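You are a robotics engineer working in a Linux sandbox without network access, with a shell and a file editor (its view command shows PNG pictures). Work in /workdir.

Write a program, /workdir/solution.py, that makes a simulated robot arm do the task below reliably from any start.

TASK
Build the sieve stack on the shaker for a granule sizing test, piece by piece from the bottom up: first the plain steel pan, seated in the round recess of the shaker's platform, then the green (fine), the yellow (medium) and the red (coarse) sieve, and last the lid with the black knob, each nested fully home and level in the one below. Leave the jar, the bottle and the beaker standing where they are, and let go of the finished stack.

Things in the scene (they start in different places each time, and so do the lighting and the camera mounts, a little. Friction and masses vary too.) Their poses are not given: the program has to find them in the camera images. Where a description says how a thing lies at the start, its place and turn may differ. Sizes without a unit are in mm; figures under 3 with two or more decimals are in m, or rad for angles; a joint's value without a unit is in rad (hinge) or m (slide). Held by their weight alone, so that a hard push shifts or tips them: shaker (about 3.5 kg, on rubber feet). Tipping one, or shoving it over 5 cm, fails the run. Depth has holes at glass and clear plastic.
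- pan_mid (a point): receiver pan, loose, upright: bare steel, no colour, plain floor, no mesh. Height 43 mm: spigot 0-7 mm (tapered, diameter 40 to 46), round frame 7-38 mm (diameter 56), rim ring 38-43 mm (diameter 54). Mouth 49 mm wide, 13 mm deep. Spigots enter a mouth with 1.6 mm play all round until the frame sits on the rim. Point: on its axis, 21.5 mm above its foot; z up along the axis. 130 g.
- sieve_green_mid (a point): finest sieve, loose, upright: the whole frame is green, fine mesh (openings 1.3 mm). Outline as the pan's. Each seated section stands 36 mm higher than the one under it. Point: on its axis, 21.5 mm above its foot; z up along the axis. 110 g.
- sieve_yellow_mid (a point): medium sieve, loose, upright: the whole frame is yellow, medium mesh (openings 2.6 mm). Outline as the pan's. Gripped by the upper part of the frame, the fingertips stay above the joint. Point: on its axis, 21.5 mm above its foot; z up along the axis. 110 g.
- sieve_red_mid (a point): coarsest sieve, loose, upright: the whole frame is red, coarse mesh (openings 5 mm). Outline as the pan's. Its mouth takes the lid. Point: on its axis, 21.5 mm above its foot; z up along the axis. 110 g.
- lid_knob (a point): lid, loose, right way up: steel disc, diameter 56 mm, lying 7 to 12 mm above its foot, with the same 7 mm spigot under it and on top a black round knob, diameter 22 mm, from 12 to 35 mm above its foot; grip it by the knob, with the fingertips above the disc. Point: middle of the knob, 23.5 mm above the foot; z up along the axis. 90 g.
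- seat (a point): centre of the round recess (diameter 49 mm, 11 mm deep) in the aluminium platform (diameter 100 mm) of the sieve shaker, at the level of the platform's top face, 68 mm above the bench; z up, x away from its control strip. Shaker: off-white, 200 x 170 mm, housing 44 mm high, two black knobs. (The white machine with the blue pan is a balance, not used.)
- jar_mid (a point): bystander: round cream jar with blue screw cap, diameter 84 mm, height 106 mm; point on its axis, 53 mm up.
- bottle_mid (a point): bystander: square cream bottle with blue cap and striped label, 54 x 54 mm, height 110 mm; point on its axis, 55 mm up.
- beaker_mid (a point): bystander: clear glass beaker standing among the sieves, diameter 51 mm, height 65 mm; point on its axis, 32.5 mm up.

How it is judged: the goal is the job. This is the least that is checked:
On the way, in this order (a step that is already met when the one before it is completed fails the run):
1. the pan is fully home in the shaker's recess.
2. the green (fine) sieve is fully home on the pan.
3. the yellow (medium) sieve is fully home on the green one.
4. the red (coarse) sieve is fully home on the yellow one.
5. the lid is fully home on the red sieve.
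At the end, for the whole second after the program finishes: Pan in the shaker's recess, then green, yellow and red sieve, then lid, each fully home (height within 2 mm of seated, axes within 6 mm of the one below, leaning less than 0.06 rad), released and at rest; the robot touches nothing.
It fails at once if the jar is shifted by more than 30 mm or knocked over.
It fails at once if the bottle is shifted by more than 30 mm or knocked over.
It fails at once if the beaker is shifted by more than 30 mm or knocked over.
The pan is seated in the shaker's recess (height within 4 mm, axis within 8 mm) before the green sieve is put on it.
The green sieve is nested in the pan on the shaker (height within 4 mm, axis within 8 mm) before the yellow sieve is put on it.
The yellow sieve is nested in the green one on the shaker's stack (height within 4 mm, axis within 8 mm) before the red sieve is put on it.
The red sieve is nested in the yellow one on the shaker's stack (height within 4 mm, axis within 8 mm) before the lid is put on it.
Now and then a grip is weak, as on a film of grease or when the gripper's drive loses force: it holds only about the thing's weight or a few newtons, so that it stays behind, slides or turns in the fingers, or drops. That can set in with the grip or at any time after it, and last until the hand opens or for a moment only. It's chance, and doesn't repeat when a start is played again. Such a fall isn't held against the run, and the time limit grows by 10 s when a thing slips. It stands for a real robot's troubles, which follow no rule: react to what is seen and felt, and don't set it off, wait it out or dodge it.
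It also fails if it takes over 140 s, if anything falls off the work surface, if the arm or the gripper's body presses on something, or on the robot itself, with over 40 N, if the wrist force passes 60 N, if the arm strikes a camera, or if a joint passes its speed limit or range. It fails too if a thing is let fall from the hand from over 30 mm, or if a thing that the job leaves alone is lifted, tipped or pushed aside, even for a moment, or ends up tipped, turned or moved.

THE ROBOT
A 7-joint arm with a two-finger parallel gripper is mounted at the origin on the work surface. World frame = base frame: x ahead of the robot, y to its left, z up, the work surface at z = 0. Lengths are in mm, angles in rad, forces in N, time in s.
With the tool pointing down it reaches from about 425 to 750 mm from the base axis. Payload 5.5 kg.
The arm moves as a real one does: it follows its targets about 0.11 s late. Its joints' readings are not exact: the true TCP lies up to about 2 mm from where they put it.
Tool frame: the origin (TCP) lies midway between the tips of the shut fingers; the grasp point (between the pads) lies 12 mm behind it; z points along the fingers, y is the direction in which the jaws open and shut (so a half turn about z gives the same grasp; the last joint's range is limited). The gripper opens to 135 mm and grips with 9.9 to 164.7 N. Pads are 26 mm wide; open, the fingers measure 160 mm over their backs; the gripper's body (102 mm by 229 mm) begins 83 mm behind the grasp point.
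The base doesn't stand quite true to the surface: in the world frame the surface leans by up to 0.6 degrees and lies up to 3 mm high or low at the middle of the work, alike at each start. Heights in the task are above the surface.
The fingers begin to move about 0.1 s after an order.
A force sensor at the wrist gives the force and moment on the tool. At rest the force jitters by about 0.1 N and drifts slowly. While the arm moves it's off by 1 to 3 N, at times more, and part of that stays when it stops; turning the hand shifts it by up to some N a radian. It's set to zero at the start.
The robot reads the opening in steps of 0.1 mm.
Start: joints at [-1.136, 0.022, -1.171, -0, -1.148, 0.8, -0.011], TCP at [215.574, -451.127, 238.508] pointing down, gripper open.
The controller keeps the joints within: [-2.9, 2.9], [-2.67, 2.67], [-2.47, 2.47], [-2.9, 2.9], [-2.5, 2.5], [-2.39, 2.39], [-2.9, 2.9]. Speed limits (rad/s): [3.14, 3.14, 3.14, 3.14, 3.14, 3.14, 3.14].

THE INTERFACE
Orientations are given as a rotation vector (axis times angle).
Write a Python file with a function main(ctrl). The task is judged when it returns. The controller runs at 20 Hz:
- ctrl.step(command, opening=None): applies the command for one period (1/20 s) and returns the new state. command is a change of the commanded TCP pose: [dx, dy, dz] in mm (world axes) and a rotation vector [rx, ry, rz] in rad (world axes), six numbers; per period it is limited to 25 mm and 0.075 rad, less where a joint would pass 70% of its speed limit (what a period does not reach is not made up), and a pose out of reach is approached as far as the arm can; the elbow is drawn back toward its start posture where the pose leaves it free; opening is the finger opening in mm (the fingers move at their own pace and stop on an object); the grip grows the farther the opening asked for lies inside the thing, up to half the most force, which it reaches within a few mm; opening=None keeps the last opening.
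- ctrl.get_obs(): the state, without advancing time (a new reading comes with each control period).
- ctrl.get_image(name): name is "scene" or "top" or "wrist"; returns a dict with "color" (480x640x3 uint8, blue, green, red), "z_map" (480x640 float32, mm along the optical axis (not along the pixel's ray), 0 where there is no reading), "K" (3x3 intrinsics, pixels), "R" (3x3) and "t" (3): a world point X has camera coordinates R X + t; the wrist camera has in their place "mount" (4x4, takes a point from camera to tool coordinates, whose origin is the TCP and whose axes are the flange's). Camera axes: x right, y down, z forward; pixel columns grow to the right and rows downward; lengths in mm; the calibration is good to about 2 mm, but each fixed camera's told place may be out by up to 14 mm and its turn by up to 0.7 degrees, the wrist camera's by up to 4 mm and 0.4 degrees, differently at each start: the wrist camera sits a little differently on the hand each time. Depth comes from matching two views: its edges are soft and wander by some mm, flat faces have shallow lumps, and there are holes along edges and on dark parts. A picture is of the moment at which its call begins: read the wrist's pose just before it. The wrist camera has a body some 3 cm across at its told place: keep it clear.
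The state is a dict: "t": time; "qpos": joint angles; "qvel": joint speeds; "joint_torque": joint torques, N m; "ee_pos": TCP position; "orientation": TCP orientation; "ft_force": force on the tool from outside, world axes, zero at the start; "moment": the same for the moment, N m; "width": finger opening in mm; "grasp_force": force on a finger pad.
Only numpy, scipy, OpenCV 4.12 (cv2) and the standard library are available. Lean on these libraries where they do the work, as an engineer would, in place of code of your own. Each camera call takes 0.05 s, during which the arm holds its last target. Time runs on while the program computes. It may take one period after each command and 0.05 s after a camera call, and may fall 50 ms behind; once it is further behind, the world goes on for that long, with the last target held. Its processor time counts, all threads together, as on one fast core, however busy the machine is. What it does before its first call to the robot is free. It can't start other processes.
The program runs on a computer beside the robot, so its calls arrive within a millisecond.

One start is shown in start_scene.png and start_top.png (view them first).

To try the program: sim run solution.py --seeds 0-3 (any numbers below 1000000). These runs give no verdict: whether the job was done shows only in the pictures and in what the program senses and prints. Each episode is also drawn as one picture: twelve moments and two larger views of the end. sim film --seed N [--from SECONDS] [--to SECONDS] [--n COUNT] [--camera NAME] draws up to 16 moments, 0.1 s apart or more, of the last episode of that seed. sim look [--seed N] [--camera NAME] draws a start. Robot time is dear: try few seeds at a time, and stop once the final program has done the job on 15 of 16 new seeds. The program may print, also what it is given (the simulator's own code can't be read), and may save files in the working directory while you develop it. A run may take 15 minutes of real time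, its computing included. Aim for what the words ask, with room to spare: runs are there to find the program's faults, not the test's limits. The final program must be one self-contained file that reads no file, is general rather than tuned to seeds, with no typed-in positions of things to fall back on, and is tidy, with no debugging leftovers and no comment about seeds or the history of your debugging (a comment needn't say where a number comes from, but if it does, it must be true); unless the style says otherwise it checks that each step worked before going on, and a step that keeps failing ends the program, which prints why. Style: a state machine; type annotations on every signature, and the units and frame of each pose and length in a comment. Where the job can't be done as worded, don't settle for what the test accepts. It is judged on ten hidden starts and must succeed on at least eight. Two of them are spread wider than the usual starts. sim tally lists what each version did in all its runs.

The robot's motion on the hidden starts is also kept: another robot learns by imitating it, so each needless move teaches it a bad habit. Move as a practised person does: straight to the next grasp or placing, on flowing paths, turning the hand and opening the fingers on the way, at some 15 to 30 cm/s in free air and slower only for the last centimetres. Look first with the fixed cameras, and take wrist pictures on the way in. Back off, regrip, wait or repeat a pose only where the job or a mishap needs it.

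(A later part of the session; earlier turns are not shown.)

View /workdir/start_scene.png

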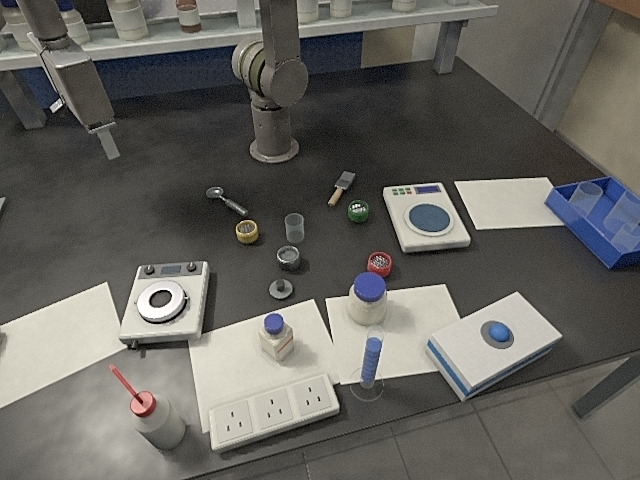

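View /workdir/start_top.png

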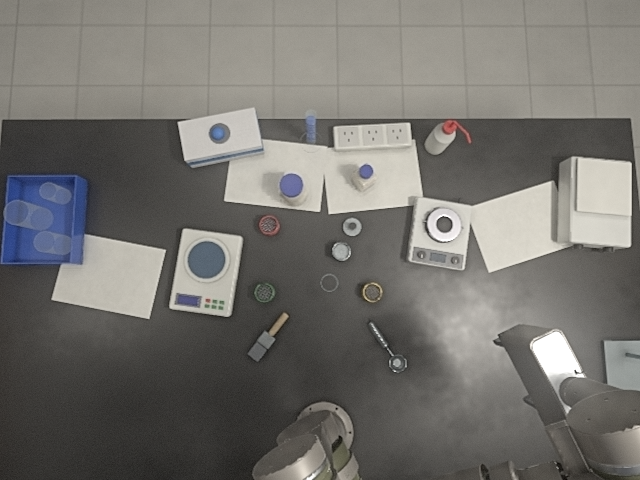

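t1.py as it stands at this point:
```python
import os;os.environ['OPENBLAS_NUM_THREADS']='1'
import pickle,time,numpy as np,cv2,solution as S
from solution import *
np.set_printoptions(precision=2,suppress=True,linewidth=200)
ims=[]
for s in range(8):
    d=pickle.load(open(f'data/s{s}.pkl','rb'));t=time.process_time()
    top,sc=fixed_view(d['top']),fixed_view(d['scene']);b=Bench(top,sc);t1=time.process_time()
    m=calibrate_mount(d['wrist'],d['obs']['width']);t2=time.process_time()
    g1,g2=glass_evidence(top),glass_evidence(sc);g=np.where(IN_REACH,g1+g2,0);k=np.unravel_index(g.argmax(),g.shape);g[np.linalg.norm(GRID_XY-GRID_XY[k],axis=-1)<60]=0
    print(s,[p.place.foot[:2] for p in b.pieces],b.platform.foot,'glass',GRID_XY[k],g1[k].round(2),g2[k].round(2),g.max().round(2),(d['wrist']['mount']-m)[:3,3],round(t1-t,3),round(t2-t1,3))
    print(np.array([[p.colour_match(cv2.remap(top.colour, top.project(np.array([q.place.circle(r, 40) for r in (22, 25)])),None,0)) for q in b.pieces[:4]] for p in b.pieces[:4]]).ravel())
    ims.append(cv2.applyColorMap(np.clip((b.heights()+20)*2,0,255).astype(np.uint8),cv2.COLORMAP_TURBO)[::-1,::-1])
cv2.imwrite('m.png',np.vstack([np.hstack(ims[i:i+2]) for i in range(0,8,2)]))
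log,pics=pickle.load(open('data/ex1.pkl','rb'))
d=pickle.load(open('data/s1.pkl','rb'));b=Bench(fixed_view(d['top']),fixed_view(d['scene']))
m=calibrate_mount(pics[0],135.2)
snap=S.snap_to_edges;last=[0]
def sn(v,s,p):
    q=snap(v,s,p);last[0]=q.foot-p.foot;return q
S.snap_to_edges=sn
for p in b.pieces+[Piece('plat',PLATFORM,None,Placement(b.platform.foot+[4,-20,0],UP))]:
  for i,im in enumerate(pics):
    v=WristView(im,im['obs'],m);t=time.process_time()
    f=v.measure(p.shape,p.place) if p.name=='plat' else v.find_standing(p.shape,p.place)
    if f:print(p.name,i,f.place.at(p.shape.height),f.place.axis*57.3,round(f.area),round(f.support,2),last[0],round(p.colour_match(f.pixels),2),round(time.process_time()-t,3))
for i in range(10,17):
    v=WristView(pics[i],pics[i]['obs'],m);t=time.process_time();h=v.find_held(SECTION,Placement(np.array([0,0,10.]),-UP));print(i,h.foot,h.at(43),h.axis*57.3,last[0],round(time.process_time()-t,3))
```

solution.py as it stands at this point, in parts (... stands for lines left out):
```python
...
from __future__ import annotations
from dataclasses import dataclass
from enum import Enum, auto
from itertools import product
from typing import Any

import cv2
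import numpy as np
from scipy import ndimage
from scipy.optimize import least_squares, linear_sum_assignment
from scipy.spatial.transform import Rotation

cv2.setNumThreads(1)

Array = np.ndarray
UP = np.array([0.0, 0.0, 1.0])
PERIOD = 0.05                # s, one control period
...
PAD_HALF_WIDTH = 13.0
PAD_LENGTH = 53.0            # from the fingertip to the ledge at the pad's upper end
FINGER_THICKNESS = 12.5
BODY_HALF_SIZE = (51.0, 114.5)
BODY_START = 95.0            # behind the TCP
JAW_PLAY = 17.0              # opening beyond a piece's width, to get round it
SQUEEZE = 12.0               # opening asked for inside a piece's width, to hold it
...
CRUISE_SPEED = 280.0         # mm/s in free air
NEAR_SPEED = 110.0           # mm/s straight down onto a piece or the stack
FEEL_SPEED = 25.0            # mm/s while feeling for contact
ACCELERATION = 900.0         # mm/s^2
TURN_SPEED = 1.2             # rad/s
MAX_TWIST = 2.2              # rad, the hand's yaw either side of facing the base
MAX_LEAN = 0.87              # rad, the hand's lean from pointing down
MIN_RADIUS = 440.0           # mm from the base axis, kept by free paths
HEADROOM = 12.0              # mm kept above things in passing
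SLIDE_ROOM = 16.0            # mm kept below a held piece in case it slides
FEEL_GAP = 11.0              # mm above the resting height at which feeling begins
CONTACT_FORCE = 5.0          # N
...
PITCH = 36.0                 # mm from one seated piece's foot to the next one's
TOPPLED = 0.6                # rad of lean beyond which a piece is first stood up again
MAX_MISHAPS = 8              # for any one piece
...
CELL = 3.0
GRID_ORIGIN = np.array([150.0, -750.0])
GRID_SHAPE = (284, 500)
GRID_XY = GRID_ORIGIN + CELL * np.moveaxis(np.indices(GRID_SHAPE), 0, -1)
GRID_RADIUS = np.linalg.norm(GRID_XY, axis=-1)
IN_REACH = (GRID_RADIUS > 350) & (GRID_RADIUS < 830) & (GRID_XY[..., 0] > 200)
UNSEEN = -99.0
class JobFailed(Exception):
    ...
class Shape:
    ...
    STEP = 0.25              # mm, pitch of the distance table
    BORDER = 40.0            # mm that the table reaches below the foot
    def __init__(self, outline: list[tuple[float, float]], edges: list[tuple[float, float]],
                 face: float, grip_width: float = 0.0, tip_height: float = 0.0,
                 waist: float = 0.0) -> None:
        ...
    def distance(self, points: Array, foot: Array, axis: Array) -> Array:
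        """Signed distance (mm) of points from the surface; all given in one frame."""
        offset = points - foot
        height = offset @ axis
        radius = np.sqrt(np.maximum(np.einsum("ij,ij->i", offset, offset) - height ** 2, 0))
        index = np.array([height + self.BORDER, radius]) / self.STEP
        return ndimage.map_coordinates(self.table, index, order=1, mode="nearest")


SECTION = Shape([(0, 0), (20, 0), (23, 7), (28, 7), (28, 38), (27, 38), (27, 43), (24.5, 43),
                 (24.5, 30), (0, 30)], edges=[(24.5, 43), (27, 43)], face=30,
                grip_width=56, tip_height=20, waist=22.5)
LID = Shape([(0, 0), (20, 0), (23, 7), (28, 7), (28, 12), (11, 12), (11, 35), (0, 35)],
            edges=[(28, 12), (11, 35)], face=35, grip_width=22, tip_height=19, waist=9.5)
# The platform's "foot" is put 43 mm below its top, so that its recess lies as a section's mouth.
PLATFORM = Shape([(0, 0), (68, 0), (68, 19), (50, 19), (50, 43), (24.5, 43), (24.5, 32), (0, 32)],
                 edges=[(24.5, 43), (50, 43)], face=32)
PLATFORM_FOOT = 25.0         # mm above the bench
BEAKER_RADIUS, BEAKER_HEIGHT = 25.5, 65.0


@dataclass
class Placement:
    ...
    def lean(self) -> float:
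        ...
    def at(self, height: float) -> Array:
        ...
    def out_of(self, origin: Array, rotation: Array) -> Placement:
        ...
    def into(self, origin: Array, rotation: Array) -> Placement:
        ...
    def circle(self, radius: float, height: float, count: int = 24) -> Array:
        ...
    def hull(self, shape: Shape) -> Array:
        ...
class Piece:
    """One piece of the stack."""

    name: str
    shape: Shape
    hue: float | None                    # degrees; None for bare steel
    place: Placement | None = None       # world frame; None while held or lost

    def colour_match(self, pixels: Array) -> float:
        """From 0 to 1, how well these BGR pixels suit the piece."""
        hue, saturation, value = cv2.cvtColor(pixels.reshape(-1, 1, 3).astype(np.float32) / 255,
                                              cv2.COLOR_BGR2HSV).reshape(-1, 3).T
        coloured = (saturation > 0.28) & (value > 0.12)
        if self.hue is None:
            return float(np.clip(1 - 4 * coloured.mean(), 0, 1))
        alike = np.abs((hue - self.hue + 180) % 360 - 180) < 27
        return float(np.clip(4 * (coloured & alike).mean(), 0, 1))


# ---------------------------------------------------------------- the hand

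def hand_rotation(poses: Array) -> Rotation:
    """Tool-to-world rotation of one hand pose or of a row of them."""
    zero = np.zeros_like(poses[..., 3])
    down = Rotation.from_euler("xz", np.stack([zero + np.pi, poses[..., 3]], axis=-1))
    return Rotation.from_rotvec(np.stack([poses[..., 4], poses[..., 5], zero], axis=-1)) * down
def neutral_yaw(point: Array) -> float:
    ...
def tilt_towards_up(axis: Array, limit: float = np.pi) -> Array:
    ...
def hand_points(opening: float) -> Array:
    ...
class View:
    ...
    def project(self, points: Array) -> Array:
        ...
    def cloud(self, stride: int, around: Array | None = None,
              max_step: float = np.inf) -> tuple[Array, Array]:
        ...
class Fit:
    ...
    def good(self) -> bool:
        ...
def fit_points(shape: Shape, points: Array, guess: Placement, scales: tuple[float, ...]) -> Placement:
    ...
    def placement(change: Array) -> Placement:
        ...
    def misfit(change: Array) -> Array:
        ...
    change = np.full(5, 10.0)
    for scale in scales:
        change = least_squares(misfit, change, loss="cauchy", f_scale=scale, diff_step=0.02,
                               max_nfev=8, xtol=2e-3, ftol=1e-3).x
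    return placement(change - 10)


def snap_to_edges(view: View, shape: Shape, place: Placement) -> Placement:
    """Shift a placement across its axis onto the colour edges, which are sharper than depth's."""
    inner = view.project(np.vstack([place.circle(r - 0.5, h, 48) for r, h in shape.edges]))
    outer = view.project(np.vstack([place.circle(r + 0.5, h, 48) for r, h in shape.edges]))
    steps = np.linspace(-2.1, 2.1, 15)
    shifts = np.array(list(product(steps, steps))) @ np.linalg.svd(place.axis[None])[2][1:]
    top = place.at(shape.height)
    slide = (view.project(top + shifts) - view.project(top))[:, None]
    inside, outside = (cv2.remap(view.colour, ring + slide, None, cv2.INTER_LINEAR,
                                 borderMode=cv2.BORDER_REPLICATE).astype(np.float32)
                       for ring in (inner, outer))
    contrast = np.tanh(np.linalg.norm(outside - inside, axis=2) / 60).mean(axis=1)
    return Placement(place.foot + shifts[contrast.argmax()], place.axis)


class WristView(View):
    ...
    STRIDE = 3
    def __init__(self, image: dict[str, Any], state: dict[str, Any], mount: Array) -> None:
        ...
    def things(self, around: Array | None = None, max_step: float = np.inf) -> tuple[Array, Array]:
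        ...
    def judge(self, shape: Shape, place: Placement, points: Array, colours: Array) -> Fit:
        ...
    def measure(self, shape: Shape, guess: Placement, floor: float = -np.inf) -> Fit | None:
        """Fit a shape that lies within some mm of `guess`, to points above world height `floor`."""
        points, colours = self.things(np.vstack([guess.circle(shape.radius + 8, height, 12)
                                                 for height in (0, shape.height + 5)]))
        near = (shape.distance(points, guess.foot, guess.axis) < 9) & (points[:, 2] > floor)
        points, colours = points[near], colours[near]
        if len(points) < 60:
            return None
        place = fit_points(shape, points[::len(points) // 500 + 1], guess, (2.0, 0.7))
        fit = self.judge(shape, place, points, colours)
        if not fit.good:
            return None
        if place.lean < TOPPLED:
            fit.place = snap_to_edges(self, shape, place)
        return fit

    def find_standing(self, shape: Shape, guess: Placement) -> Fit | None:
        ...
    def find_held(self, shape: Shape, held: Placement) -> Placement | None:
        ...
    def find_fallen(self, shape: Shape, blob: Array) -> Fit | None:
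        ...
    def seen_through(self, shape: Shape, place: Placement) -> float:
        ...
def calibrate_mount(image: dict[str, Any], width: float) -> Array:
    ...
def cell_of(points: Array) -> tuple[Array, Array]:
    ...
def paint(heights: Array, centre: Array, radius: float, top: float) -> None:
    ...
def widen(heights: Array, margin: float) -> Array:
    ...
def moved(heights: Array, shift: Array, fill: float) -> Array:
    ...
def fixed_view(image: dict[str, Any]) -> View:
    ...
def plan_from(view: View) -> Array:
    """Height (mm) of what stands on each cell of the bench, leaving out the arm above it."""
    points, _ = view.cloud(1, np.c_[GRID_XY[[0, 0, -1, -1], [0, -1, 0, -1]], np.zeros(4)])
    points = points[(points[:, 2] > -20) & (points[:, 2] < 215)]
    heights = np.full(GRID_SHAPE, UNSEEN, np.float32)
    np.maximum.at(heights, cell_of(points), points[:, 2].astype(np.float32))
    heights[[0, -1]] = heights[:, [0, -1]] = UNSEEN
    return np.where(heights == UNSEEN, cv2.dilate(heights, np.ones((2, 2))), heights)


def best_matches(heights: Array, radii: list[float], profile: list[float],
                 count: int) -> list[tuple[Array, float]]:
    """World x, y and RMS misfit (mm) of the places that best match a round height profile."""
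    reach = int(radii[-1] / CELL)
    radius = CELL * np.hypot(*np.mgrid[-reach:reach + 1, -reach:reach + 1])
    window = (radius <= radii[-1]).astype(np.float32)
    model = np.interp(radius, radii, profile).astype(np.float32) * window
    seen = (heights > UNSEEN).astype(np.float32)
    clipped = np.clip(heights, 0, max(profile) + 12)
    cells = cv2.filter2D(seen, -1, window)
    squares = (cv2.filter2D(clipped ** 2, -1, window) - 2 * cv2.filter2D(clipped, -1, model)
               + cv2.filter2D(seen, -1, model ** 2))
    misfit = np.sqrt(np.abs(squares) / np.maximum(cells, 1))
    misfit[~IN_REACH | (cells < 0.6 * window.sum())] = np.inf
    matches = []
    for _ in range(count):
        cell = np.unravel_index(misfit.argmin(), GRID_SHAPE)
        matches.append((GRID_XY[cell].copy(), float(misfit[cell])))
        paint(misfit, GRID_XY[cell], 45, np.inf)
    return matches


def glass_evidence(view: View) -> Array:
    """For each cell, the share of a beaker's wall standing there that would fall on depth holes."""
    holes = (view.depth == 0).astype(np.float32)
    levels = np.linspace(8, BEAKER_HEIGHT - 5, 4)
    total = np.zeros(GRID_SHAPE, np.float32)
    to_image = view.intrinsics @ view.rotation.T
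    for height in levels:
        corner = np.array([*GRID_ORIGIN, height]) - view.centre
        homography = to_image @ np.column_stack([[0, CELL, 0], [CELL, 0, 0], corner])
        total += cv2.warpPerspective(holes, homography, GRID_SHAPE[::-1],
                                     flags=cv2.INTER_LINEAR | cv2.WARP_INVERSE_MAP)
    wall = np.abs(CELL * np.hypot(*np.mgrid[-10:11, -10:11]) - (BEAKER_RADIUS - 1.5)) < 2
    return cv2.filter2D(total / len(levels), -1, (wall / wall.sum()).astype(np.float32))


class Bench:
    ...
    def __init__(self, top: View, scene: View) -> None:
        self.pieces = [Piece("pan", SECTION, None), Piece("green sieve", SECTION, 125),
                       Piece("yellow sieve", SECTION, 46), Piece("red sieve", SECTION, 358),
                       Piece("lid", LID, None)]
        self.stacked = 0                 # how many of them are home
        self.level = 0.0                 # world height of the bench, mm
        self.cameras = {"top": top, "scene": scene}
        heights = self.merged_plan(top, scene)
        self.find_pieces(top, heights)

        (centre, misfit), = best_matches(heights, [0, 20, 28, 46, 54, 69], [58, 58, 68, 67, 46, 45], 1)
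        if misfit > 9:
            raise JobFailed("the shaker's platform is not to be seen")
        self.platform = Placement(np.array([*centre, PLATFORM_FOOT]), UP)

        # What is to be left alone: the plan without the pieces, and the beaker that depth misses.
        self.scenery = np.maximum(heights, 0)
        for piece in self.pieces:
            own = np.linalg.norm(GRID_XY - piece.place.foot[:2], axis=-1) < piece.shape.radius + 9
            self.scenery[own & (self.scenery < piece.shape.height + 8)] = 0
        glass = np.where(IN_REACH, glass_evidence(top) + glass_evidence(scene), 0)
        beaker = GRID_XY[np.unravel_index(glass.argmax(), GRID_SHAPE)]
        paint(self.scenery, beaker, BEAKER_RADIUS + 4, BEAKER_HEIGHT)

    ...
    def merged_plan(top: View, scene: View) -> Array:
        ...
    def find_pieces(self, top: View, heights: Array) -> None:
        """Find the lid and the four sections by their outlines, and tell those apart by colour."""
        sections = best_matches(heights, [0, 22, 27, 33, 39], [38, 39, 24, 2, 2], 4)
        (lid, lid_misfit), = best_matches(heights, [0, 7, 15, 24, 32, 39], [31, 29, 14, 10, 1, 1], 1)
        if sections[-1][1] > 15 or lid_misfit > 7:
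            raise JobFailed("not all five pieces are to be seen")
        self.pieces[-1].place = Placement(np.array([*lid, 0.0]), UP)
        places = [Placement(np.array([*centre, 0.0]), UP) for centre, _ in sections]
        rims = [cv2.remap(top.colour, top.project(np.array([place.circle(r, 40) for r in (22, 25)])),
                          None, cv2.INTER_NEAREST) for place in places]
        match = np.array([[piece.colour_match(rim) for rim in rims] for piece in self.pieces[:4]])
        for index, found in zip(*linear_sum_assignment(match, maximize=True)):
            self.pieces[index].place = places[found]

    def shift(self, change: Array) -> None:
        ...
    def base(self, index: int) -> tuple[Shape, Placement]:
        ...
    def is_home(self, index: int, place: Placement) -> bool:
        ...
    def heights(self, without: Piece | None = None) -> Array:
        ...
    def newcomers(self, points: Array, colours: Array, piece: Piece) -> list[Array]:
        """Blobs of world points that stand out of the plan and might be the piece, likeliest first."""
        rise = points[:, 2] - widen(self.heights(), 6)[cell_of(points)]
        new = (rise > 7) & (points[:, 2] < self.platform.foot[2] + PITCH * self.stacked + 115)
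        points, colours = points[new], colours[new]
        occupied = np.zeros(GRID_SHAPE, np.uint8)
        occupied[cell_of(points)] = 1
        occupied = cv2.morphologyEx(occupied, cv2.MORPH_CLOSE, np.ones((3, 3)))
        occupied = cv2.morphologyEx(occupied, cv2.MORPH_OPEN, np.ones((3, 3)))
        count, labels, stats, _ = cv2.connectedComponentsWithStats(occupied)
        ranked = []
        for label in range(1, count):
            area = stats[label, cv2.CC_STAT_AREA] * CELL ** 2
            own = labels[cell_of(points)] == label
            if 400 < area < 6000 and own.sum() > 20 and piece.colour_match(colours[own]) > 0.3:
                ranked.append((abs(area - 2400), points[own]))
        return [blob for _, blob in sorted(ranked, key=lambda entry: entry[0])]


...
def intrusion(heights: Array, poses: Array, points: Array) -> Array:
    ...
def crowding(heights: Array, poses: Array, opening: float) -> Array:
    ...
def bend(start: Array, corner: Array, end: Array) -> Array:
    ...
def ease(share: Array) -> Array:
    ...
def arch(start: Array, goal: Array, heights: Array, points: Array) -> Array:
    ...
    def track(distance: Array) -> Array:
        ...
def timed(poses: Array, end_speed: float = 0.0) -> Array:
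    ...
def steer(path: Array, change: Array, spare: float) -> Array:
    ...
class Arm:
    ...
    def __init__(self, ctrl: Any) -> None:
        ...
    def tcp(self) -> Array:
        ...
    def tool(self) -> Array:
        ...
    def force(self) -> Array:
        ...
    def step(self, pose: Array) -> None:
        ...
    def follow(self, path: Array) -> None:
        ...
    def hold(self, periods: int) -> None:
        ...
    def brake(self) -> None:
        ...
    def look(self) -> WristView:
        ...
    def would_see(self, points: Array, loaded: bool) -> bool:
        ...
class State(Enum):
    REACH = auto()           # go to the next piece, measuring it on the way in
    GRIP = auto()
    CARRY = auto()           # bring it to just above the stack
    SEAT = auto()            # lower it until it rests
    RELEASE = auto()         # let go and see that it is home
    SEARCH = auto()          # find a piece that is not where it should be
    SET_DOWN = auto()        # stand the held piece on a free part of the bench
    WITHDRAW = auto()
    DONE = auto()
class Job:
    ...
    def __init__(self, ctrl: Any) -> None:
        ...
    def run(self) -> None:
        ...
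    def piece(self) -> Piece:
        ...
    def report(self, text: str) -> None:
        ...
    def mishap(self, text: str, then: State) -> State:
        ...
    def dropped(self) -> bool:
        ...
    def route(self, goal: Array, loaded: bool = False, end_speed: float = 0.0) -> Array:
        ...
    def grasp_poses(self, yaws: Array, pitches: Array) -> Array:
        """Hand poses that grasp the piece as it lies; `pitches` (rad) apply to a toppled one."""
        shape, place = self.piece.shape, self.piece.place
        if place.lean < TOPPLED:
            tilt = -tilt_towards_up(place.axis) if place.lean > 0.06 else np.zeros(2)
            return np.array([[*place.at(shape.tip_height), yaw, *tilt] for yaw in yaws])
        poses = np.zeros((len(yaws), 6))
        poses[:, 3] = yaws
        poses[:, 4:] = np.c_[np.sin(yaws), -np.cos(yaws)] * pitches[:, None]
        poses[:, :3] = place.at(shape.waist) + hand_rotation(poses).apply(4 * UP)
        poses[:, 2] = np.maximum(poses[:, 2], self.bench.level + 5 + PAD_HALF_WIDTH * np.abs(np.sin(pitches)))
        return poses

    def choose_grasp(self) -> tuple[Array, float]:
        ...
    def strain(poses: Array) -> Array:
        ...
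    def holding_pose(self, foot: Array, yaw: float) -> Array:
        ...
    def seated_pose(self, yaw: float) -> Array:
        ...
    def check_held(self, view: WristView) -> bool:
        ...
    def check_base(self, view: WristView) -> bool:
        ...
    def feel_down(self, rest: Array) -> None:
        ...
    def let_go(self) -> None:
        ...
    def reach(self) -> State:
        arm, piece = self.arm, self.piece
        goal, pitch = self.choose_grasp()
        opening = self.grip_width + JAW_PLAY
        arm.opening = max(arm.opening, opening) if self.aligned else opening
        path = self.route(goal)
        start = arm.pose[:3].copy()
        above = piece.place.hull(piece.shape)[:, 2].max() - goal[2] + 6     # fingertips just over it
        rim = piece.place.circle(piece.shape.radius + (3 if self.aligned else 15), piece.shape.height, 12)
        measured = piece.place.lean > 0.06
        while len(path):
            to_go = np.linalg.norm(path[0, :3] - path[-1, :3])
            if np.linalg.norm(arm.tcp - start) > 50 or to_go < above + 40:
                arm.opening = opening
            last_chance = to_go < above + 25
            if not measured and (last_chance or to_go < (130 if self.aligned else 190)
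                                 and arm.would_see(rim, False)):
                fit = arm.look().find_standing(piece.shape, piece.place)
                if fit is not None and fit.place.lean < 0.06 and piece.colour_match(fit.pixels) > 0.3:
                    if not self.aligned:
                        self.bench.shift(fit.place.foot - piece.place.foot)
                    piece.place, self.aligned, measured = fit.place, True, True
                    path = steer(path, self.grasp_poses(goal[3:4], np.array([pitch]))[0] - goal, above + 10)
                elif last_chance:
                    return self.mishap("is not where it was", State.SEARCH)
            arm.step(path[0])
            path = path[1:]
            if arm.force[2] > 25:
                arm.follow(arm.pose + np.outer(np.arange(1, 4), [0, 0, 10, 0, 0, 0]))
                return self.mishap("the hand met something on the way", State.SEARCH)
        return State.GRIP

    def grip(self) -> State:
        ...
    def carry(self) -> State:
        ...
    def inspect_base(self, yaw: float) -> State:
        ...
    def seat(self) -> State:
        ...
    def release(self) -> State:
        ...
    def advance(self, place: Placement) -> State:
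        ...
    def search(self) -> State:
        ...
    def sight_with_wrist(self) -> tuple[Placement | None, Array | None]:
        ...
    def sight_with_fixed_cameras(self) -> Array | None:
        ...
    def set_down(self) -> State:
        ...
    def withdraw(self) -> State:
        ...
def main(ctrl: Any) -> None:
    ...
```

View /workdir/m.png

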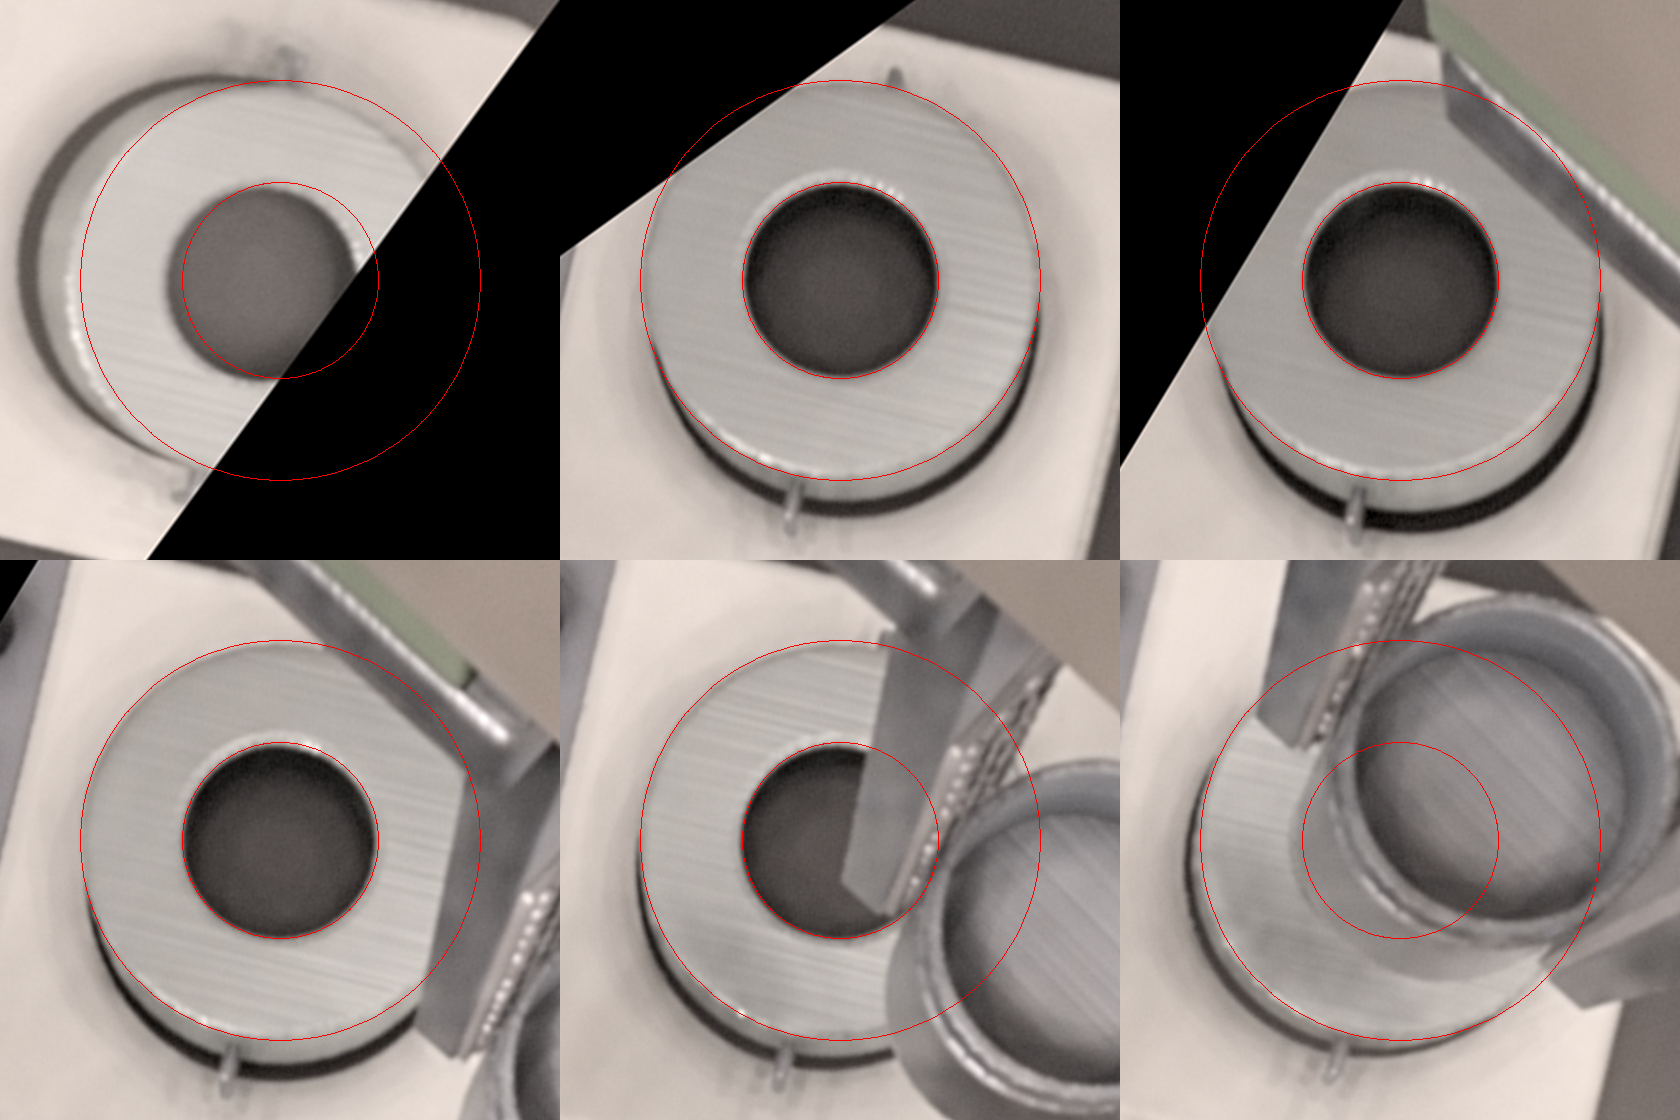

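```bash
cd /workdir; cat > p1.py <<'E'
s=open('solution.py').read()
def R(a,b,n=1):
    global s
    assert s.count(a)>=1,a
    s=s.replace(a,b)
R("from scipy.spatial.transform","from scipy.signal import fftconvolve\nfrom scipy.spatial.transform")
R('''    cells = cv2.filter2D(seen, -1, window)
    squares = (cv2.filter2D(clipped ** 2, -1, window) - 2 * cv2.filter2D(clipped, -1, model)
               + cv2.filter2D(seen, -1, model ** 2))
''','''    cells = fftconvolve(seen, window, "same")
    squares = (fftconvolve(clipped ** 2, window, "same") - 2 * fftconvolve(clipped, model, "same")
               + fftconvolve(seen, model ** 2, "same"))
''')
R('cv2.filter2D(total / len(levels), -1, (wall / wall.sum()).astype(np.float32))','fftconvolve(total / len(levels), (wall / wall.sum()).astype(np.float32), "same")')
a=s.index("    def colour_match");b=s.index("# ---------------------------------------------------------------- the hand")
s=s[:a]+'''    def colour_score(self, pixels: Array) -> float:
        """How strongly these BGR pixels lean to the piece's hue; 0 for bare steel."""
        return 0.0 if self.hue is None else (tint(pixels) * np.exp(-1j * np.radians(self.hue))).real

    def suits(self, pixels: Array) -> bool:
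        """Whether these BGR pixels could be the piece's."""
        strength = abs(tint(pixels))
        if self.hue is None:
            return strength < 0.22
        return self.colour_score(pixels) > max(0.12, 0.88 * strength)


def tint(pixels: Array) -> complex:
    """Mean saturation (modulus) and hue (argument) of the most colourful third of some BGR pixels."""
    hue, saturation, value = cv2.cvtColor(pixels.reshape(-1, 1, 3).astype(np.float32) / 255,
                                          cv2.COLOR_BGR2HSV).reshape(-1, 3).T
    colourful = np.argsort(-saturation * value)[:len(hue) // 3 + 1]
    return complex(np.mean((saturation * np.exp(1j * np.radians(hue)))[colourful]))


'''+s[b:]
R("piece.colour_match(rim)","piece.colour_score(rim)")
R("piece.colour_match(colours[own]) > 0.3","piece.suits(colours[own])")
R("piece.colour_match(fit.pixels) > 0.3","piece.suits(fit.pixels)")
R('''def snap_to_edges(view: View, shape: Shape, place: Placement) -> Placement:
    """Shift a placement across its axis onto the colour edges, which are sharper than depth's."""
    inner = view.project(np.vstack([place.circle(r - 0.5, h, 48) for r, h in shape.edges]))
    outer = view.project(np.vstack([place.circle(r + 0.5, h, 48) for r, h in shape.edges]))
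    steps = np.linspace(-2.1, 2.1, 15)
''','''def snap_to_edges(view: View, shape: Shape, place: Placement, slack: float) -> Placement:
    """Shift a placement up to `slack` mm across its axis onto the colour edges, sharper than depth's."""
    inner, outer = (view.project(np.vstack([place.circle(r + side * slack / 4, h, 48) for r, h in shape.edges]))
                    for side in (-1, 1))
    steps = np.linspace(-slack, slack, 15)
''')
R('''        if place.lean < TOPPLED:
            fit.place = snap_to_edges(self, shape, place)
''','''        if shape is PLATFORM:            # so flat that depth says little about its centre
            fit.place = snap_to_edges(self, shape, fit.place, 12.0)
        if place.lean < TOPPLED:
            fit.place = snap_to_edges(self, shape, fit.place, 2.1)
''')
R("edges=[(24.5, 43), (50, 43)], face=32","edges=[(24.5, 43)], face=32")
R('''    points, _ = view.cloud(1, np.c_[GRID_XY[[0, 0, -1, -1], [0, -1, 0, -1]], np.zeros(4)])
''','''    points, _ = view.cloud(1, np.c_[GRID_XY[[0, 0, -1, -1], [0, -1, 0, -1]], np.zeros(4)], 70)
''')
open('solution.py','w').write(s)
t=open('t1.py').read()
t=t.replace("def sn(v,s,p):\n    q=snap(v,s,p)","def sn(v,s,p,k):\n    q=snap(v,s,p,k)").replace("round(p.colour_match(f.pixels),2)","p.suits(f.pixels),np.round([abs(tint(f.pixels)),np.angle(tint(f.pixels),deg=True)],2)").replace("p.colour_match(cv2","p.colour_score(cv2")
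open('t1.py','w').write(t)
E
python3 p1.py; python3 t1.py | grep -v '^lid'
cat > mkdev.py <<'E'
import sys
src=open('solution.py').read()
extra=open(sys.argv[1]).read() if len(sys.argv)>1 else ''
open('dev.py','w').write(src+'''
import pickle,time,traceback
class Tap:
    def __init__(s,c): s.c=c;s.log=[];s.pics=[];s.tag='';s.job=None
    def get_obs(s): return s.c.get_obs()
    def get_image(s,n):
        o=s.c.get_obs();im=s.c.get_image(n);s.pics.append(dict(im,obs=o,cam=n,tag=s.tag));return im
    def step(s,c,op=None):
        op=HOOK(s,op)
        o=s.c.step(c,op);s.log.append((s.tag,np.array(c),op,o));return o
def HOOK(s,op): return op
def _wrap(n):
    f=getattr(Job,n)
    def g(self,*a):
        self.ctrl.tag=n;self.ctrl.job=self;self.ctrl.t0=self.arm.state['t'];r=f(self,*a)
        return r
    setattr(Job,n,g)
for _n in 'reach grip carry seat release search set_down withdraw'.split(): _wrap(_n)
_adv=Job.advance
def _a(self,place):
    b=self.bench;print('   off',np.round(place.foot-b.base(b.stacked)[1].foot-PITCH*UP,1),'lean',round(place.lean,3),'held',np.round(self.held.foot,1),'moved on release',np.round(place.foot-self.held.out_of(self.arm.tcp,self.arm.tool).foot,1));return _adv(self,place)
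Job.advance=_a
_main=main
def main(ctrl):
    t=Tap(ctrl)
    try:_main(t)
    except Exception: traceback.print_exc(file=__import__('sys').stdout)
    n=f'data/r{time.time_ns()//1000%10**9}.pkl';print(n);pickle.dump((t.log,t.pics),open(n,'wb'))
'''+extra)
E
```

View /workdir/m.png

```text
0 [array([426., 126.]), array([552.,  39.]), array([675., 123.]), array([ 645., -126.]), array([582., 171.])] [459. 453.  25.] glass [ 486. -141.] 0.7 0.9 0.61 [-0.37  2.23 -3.04] 0.328 0.106
[ 0.    0.    0.    0.    0.    0.18  0.03 -0.18  0.03  0.1   0.31  0.27  0.03 -0.06  0.23  0.36]
1 [array([564., -66.]), array([684.,   3.]), array([498., 183.]), array([ 603., -189.]), array([504.,  39.])] [ 390. -285.   25.] glass [429. -93.] 0.74 0.89 0.73 [ 0.64 -1.73 -2.79] 0.172 0.044
[ 0.    0.    0.    0.    0.01  0.21  0.04 -0.2   0.05  0.11  0.29  0.3   0.03 -0.07  0.2   0.39]
2 [array([570., -27.]), array([633.,  45.]), array([552., 111.]), array([438., -81.]), array([411., 204.])] [408. 402.  25.] glass [ 570. -138.] 0.76 0.87 0.62 [-1.36  1.39 -1.  ] 0.139 0.063
[ 0.    0.    0.    0.   -0.    0.17  0.03 -0.17  0.05  0.1   0.24  0.24  0.05 -0.05  0.17  0.33]
3 [array([ 510., -228.]), array([ 630., -123.]), array([486., 177.]), array([606., 168.]), array([519.,  78.])] [ 468. -459.   25.] glass [600. -33.] 0.79 0.84 0.67 [ 2.25  1.09 -4.24] 0.149 0.023
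[ 0.    0.    0.    0.   -0.02  0.2   0.03 -0.16  0.05  0.09  0.24  0.24  0.05 -0.08  0.17  0.32]
4 [array([ 495., -144.]), array([591., 105.]), array([447., 153.]), array([519.,  54.]), array([ 612., -105.])] [654. 282.  25.] glass [ 402. -135.] 0.67 0.88 0.71 [2.07 1.19 1.54] 0.145 0.026
[ 0.    0.    0.    0.   -0.03  0.18  0.03 -0.19  0.04  0.1   0.33  0.28  0.05 -0.06  0.25  0.36]
5 [array([654.,  21.]), array([ 639., -189.]), array([453., 141.]), array([ 405., -150.]), array([630., 108.])] [ 471. -321.   25.] glass [456. -12.] 0.65 0.85 0.66 [4.5  2.08 0.65] 0.148 0.025
[ 0.    0.    0.    0.   -0.03  0.25  0.04 -0.17  0.06  0.09  0.23  0.24  0.07 -0.11  0.16  0.33]
6 [array([444.,  75.]), array([669., 102.]), array([ 651., -144.]), array([579., 222.]), array([537., -57.])] [414. 393.  25.] glass [453. -12.] 0.58 0.86 0.67 [ 1.79  1.9  -5.  ] 0.149 0.066
[ 0.    0.    0.    0.   -0.02  0.13  0.03 -0.16  0.05  0.12  0.29  0.25  0.06 -0.    0.21  0.32]
7 [array([531., -27.]), array([ 657., -207.]), array([438., 177.]), array([408., -90.]), array([519., 114.])] [ 459. -258.   25.] glass [606. 120.] 0.81 0.85 0.68 [ 1.26 -0.07 -2.  ] 0.148 0.024
[ 0.    0.    0.    0.    0.    0.19  0.03 -0.16  0.04  0.08  0.23  0.23  0.03 -0.08  0.17  0.31]
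pan 1 [568.1  -84.57  44.55] [-0.59  0.2  57.3 ] 2712 0.88 [-0.6   0.3  -0.01] True [ 0.04 -0.63] 0.014
pan 2 [569.21 -85.14  44.77] [-0.43 -0.16 57.3 ] 2487 0.9 [-1.5   0.9  -0.01] True [0.05 1.8 ] 0.014
pan 3 [570.27 -85.58  44.86] [-0.29  0.05 57.3 ] 2800 0.9 [0.3 0.9 0. ] True [0.05 1.3 ] 0.013
pan 4 [569.9  -83.6   44.97] [ 0.52  0.12 57.3 ] 1542 0.91 [-0.9   0.6   0.01] True [ 0.04 -0.9 ] 0.02
pan 6 [568.15 -85.42  44.31] [-0.26  0.12 57.3 ] 2786 0.91 [-0.3  0.  -0. ] True [0.05 0.97] 0.014
pan 7 [568.65 -84.92  44.34] [-0.36  0.05 57.3 ] 2608 0.94 [-0.6  0.  -0. ] True [0.04 0.86] 0.013
pan 8 [569.32 -84.89  44.59] [-0.51  0.41 57.3 ] 2653 0.93 [-0.3  0.3 -0. ] True [0.05 1.67] 0.013
pan 9 [569.29 -84.6   44.32] [ 0.15  0.09 57.3 ] 2749 0.96 [-0.3  0.6 -0. ] True [0.05 3.76] 0.014
pan 10 [567.82 -85.8   44.45] [ 0.34  0.05 57.3 ] 2736 0.96 [-0.3  0.6  0. ] True [0.04 1.13] 0.013
green sieve 1 [690.45 -15.1   44.1 ] [-1.72 -0.52 57.27] 2025 0.85 [-2.09 -0.92 -0.07] True [  0.27 103.75] 0.016
green sieve 2 [694.5  -14.67  44.82] [ 0.07  0.45 57.3 ] 1799 0.91 [-0.6  0.3 -0. ] True [  0.29 109.12] 0.014
green sieve 3 [695.16 -15.6   44.65] [-0.19  0.57 57.3 ] 2655 0.94 [-0.3  0.3 -0. ] True [  0.26 107.18] 0.014
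green sieve 7 [693.56 -15.02  44.11] [-0.69  0.16 57.3 ] 2609 0.93 [-0.6   0.   -0.01] True [  0.28 104.91] 0.016
green sieve 8 [694.45 -15.08  44.24] [-0.25 -0.05 57.3 ] 2795 0.93 [-0.3 -0.  -0. ] True [  0.3  107.85] 0.015
green sieve 11 [693.96 -14.85  44.16] [ 0.42 -0.   57.3 ] 2972 0.93 [-0.6  0.6  0. ] True [  0.27 104.9 ] 0.014
yellow sieve 4 [507.65 163.22  44.8 ] [ 0.93  0.18 57.29] 2977 0.92 [-0.6  -0.    0.01] True [ 0.5  44.55] 0.012
yellow sieve 5 [509.02 163.92  45.15] [ 0.35  0.16 57.3 ] 2700 0.94 [-0.3  0.6  0. ] True [ 0.52 41.77] 0.016
red sieve 1 [ 613.69 -205.37   45.25] [ 0.58  0.52 57.29] 2457 0.86 [-1.2   0.29  0.01] True [0.59 1.1 ] 0.015
red sieve 2 [ 615.59 -206.19   45.39] [-0.65  0.96 57.29] 2731 0.86 [ 0.01  0.6  -0.01] True [0.62 1.05] 0.013
red sieve 3 [ 618.26 -208.4    45.91] [ 0.92  3.23 57.2 ] 1388 0.88 [ 1.92 -1.99  0.08] True [0.69 1.09] 0.02
red sieve 6 [ 614.04 -205.93   44.96] [ 0.72  0.43 57.29] 2660 0.93 [-0.61  0.9   0.  ] True [0.56 1.32] 0.015
red sieve 7 [ 616.34 -205.37   44.99] [-1.06  0.79 57.28] 1329 0.9 [1.52 1.78 0.  ] True [0.63 0.99] 0.016
red sieve 14 [ 613.48 -205.44   45.07] [-1.84  0.96 57.26] 1507 0.88 [ 0.59 -0.31  0.02] True [0.63 1.05] 0.014
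red sieve 15 [ 612.   -204.92   44.82] [ 0.95  0.83 57.29] 1789 0.86 [-1.2  -0.32  0.02] True [0.63 0.97] 0.016
plat 0 [ 394.2  -302.96   70.86] [ 0.3   0.25 57.3 ] 9662 0.77 [-0.31  1.5  -0.  ] True [ 0.09 23.98] 0.015
plat 1 [ 398.34 -304.4    71.52] [ 0.31  0.29 57.3 ] 11979 0.81 [ 0.3 -0.9  0. ] True [ 0.09 24.25] 0.017
plat 11 [ 401.57 -285.73   73.44] [ 2.08  1.3  57.25] 1114 0.97 [-2.15  2.05  0.03] True [ 0.09 24.45] 0.018
plat 12 [ 398.52 -304.03   71.71] [ 0.07  0.54 57.3 ] 9380 0.82 [-0.59 -1.21  0.01] True [ 0.09 24.65] 0.017
plat 13 [ 398.05 -304.01   71.39] [ 0.25  0.42 57.3 ] 9308 0.77 [ 0.31 -1.2   0.01] True [ 0.09 24.28] 0.017
plat 14 [ 397.05 -304.06   71.57] [-0.2   0.42 57.3 ] 7215 0.73 [2.1  0.28 0.01] True [ 0.09 24.22] 0.015
plat 15 [ 379.61 -287.92   71.12] [ 0.07  0.28 57.3 ] 5899 0.73 [-1.51  1.79 -0.01] True [ 0.09 24.27] 0.016
plat 16 [ 406.87 -307.4    70.98] [ 0.2   0.33 57.3 ] 5268 0.71 [ 2.1   0.31 -0.01] True [ 0.09 24.48] 0.016
10 [-0.25  0.72 21.31] [  0.19   0.77 -21.69] [  0.59   0.07 -57.3 ] [0.9  0.29 0.  ] 0.012
11 [ 1.03  0.63 21.17] [  0.99   0.7  -21.83] [ -0.06   0.09 -57.3 ] [-0.   0.9 -0. ] 0.011
12 [ 0.96  0.21 21.23] [  0.88   0.64 -21.76] [ -0.11   0.56 -57.3 ] [-0.   0.9 -0. ] 0.012
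13 [ 0.81 -0.15 21.26] [  0.93  -0.07 -21.74] [  0.15   0.09 -57.3 ] [-0.6  0.3 -0. ] 0.011
14 [ 1.01  0.09 21.23] [  0.93   0.1  -21.77] [ -0.1    0.02 -57.3 ] [-0.6  0.3  0. ] 0.011
15 [ 1.06 -0.18 21.2 ] [  0.77   0.24 -21.8 ] [ -0.38   0.56 -57.3 ] [-0.3  0.6  0. ] 0.011
16 [ 1.09 -0.01 21.25] [  0.95   0.29 -21.75] [ -0.19   0.4  -57.3 ] [-0.3  0.6 -0. ] 0.011
```

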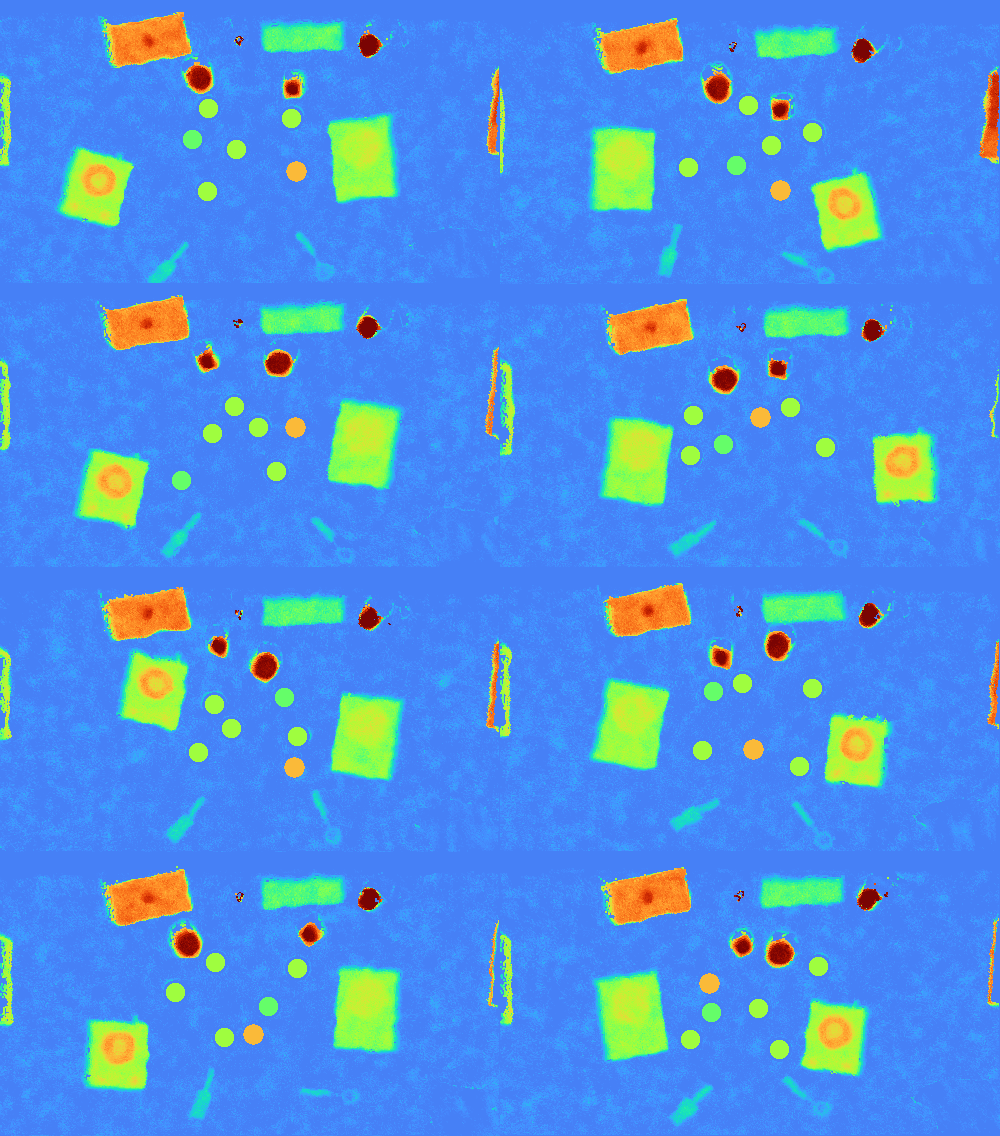

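```bash
cd /workdir; sed -i 's/SECTION, 125)/SECTION, 120)/; s/0.88 \* strength/0.85 * strength/; s/SECTION, 46)/SECTION, 44)/' solution.py; python3 mkdev.py; sim run dev.py --seeds 1
cat > show.py <<'E'
import pickle,sys,numpy as np
log,pics=pickle.load(open(sys.argv[1],'rb'));a,b=float(sys.argv[2]),float(sys.argv[3])
np.set_printoptions(precision=1,suppress=True,linewidth=200,floatmode='fixed')
pt=[round(p['obs']['t'],2) for p in pics];t0=0
for tag,c,op,o in log:
    if a<=o['t']<=b:print(f"{o['t']:.2f}",tag[:5],c[:3],f"{c[5]:.3f}",o['ee_pos'],o['ft_force'],round(o['width'],1),round(o['grasp_force']),'PIC'*(t0 in pt),'GAP'*bool(o['t']-t0>0.06+.05*(t0 in pt)))
    t0=round(o['t'],2)
E
```

```text
seed 1: stopped at 40.27 s: the program stopped with an error, or used up its computing time (40.27 s, 0.47 s of it while the program computed)
  peaks (forces smoothed over 0.04 s; joint_speed as a share of its limit): {'wrist_N': 22.89, 'joint_speed': 0.34}
  printed:
    Traceback (most recent call last):
      File "/workdir/dev.py", line 1251, in main
        n=f'data/r{time.time_ns()//1000%10**9}.pkl';print(n);pickle.dump((t.log,t.pics),open(n,'wb'))
                                                             ~~~~~~~~~~~^^^^^^^^^^^^^^^^^^^^^^^^^^^^^
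    OSError: [Errno 27] File too large
      2.9 s  pan: the hand met something on the way
      3.7 s  pan: found at [569. -90.   1.] mm, leaning 0.02 rad
       off [-0.4  0.8 -0.9] lean 0.021 held [-0.2  0.1 21.3] moved on release [-0.5  1.   0.2]
      7.8 s  pan: home
       off [0.1 0.3 0.5] lean 0.007 held [-0.1  0.6 21. ] moved on release [0.3 0.5 0.4]
     14.2 s  green sieve: home
       off [ 0.3 -0.3 -0.1] lean 0.005 held [ 0.5 -0.  21. ] moved on release [ 0.4 -0.1  0.4]
     20.7 s  yellow sieve: home
       off [ 1. -1.  0.] lean 0.008 held [-0.6  0.3 21. ] moved on release [ 0.8 -0.5  0.8]
     25.8 s  red sieve: home
     30.4 s  lid: is not held fit for stacking
     33.8 s  lid: set down on the bench
     34.6 s  lid: is to be picked up afresh
     35.3 s  lid: found at [ 498. -462.    2.] mm, leaning 0.00 rad
       off [-0.  -0.2 -0.3] lean 0.024 held [ 1.5 -0.4 22.7] moved on release [ 0.1 -0.3  0.1]
     39.4 s  lid: home
    The sieve stack is built.
    data/r875905000.pkl
seed 1 drawn, picture: /workdir/pics/film_10_1.png
1 run
```

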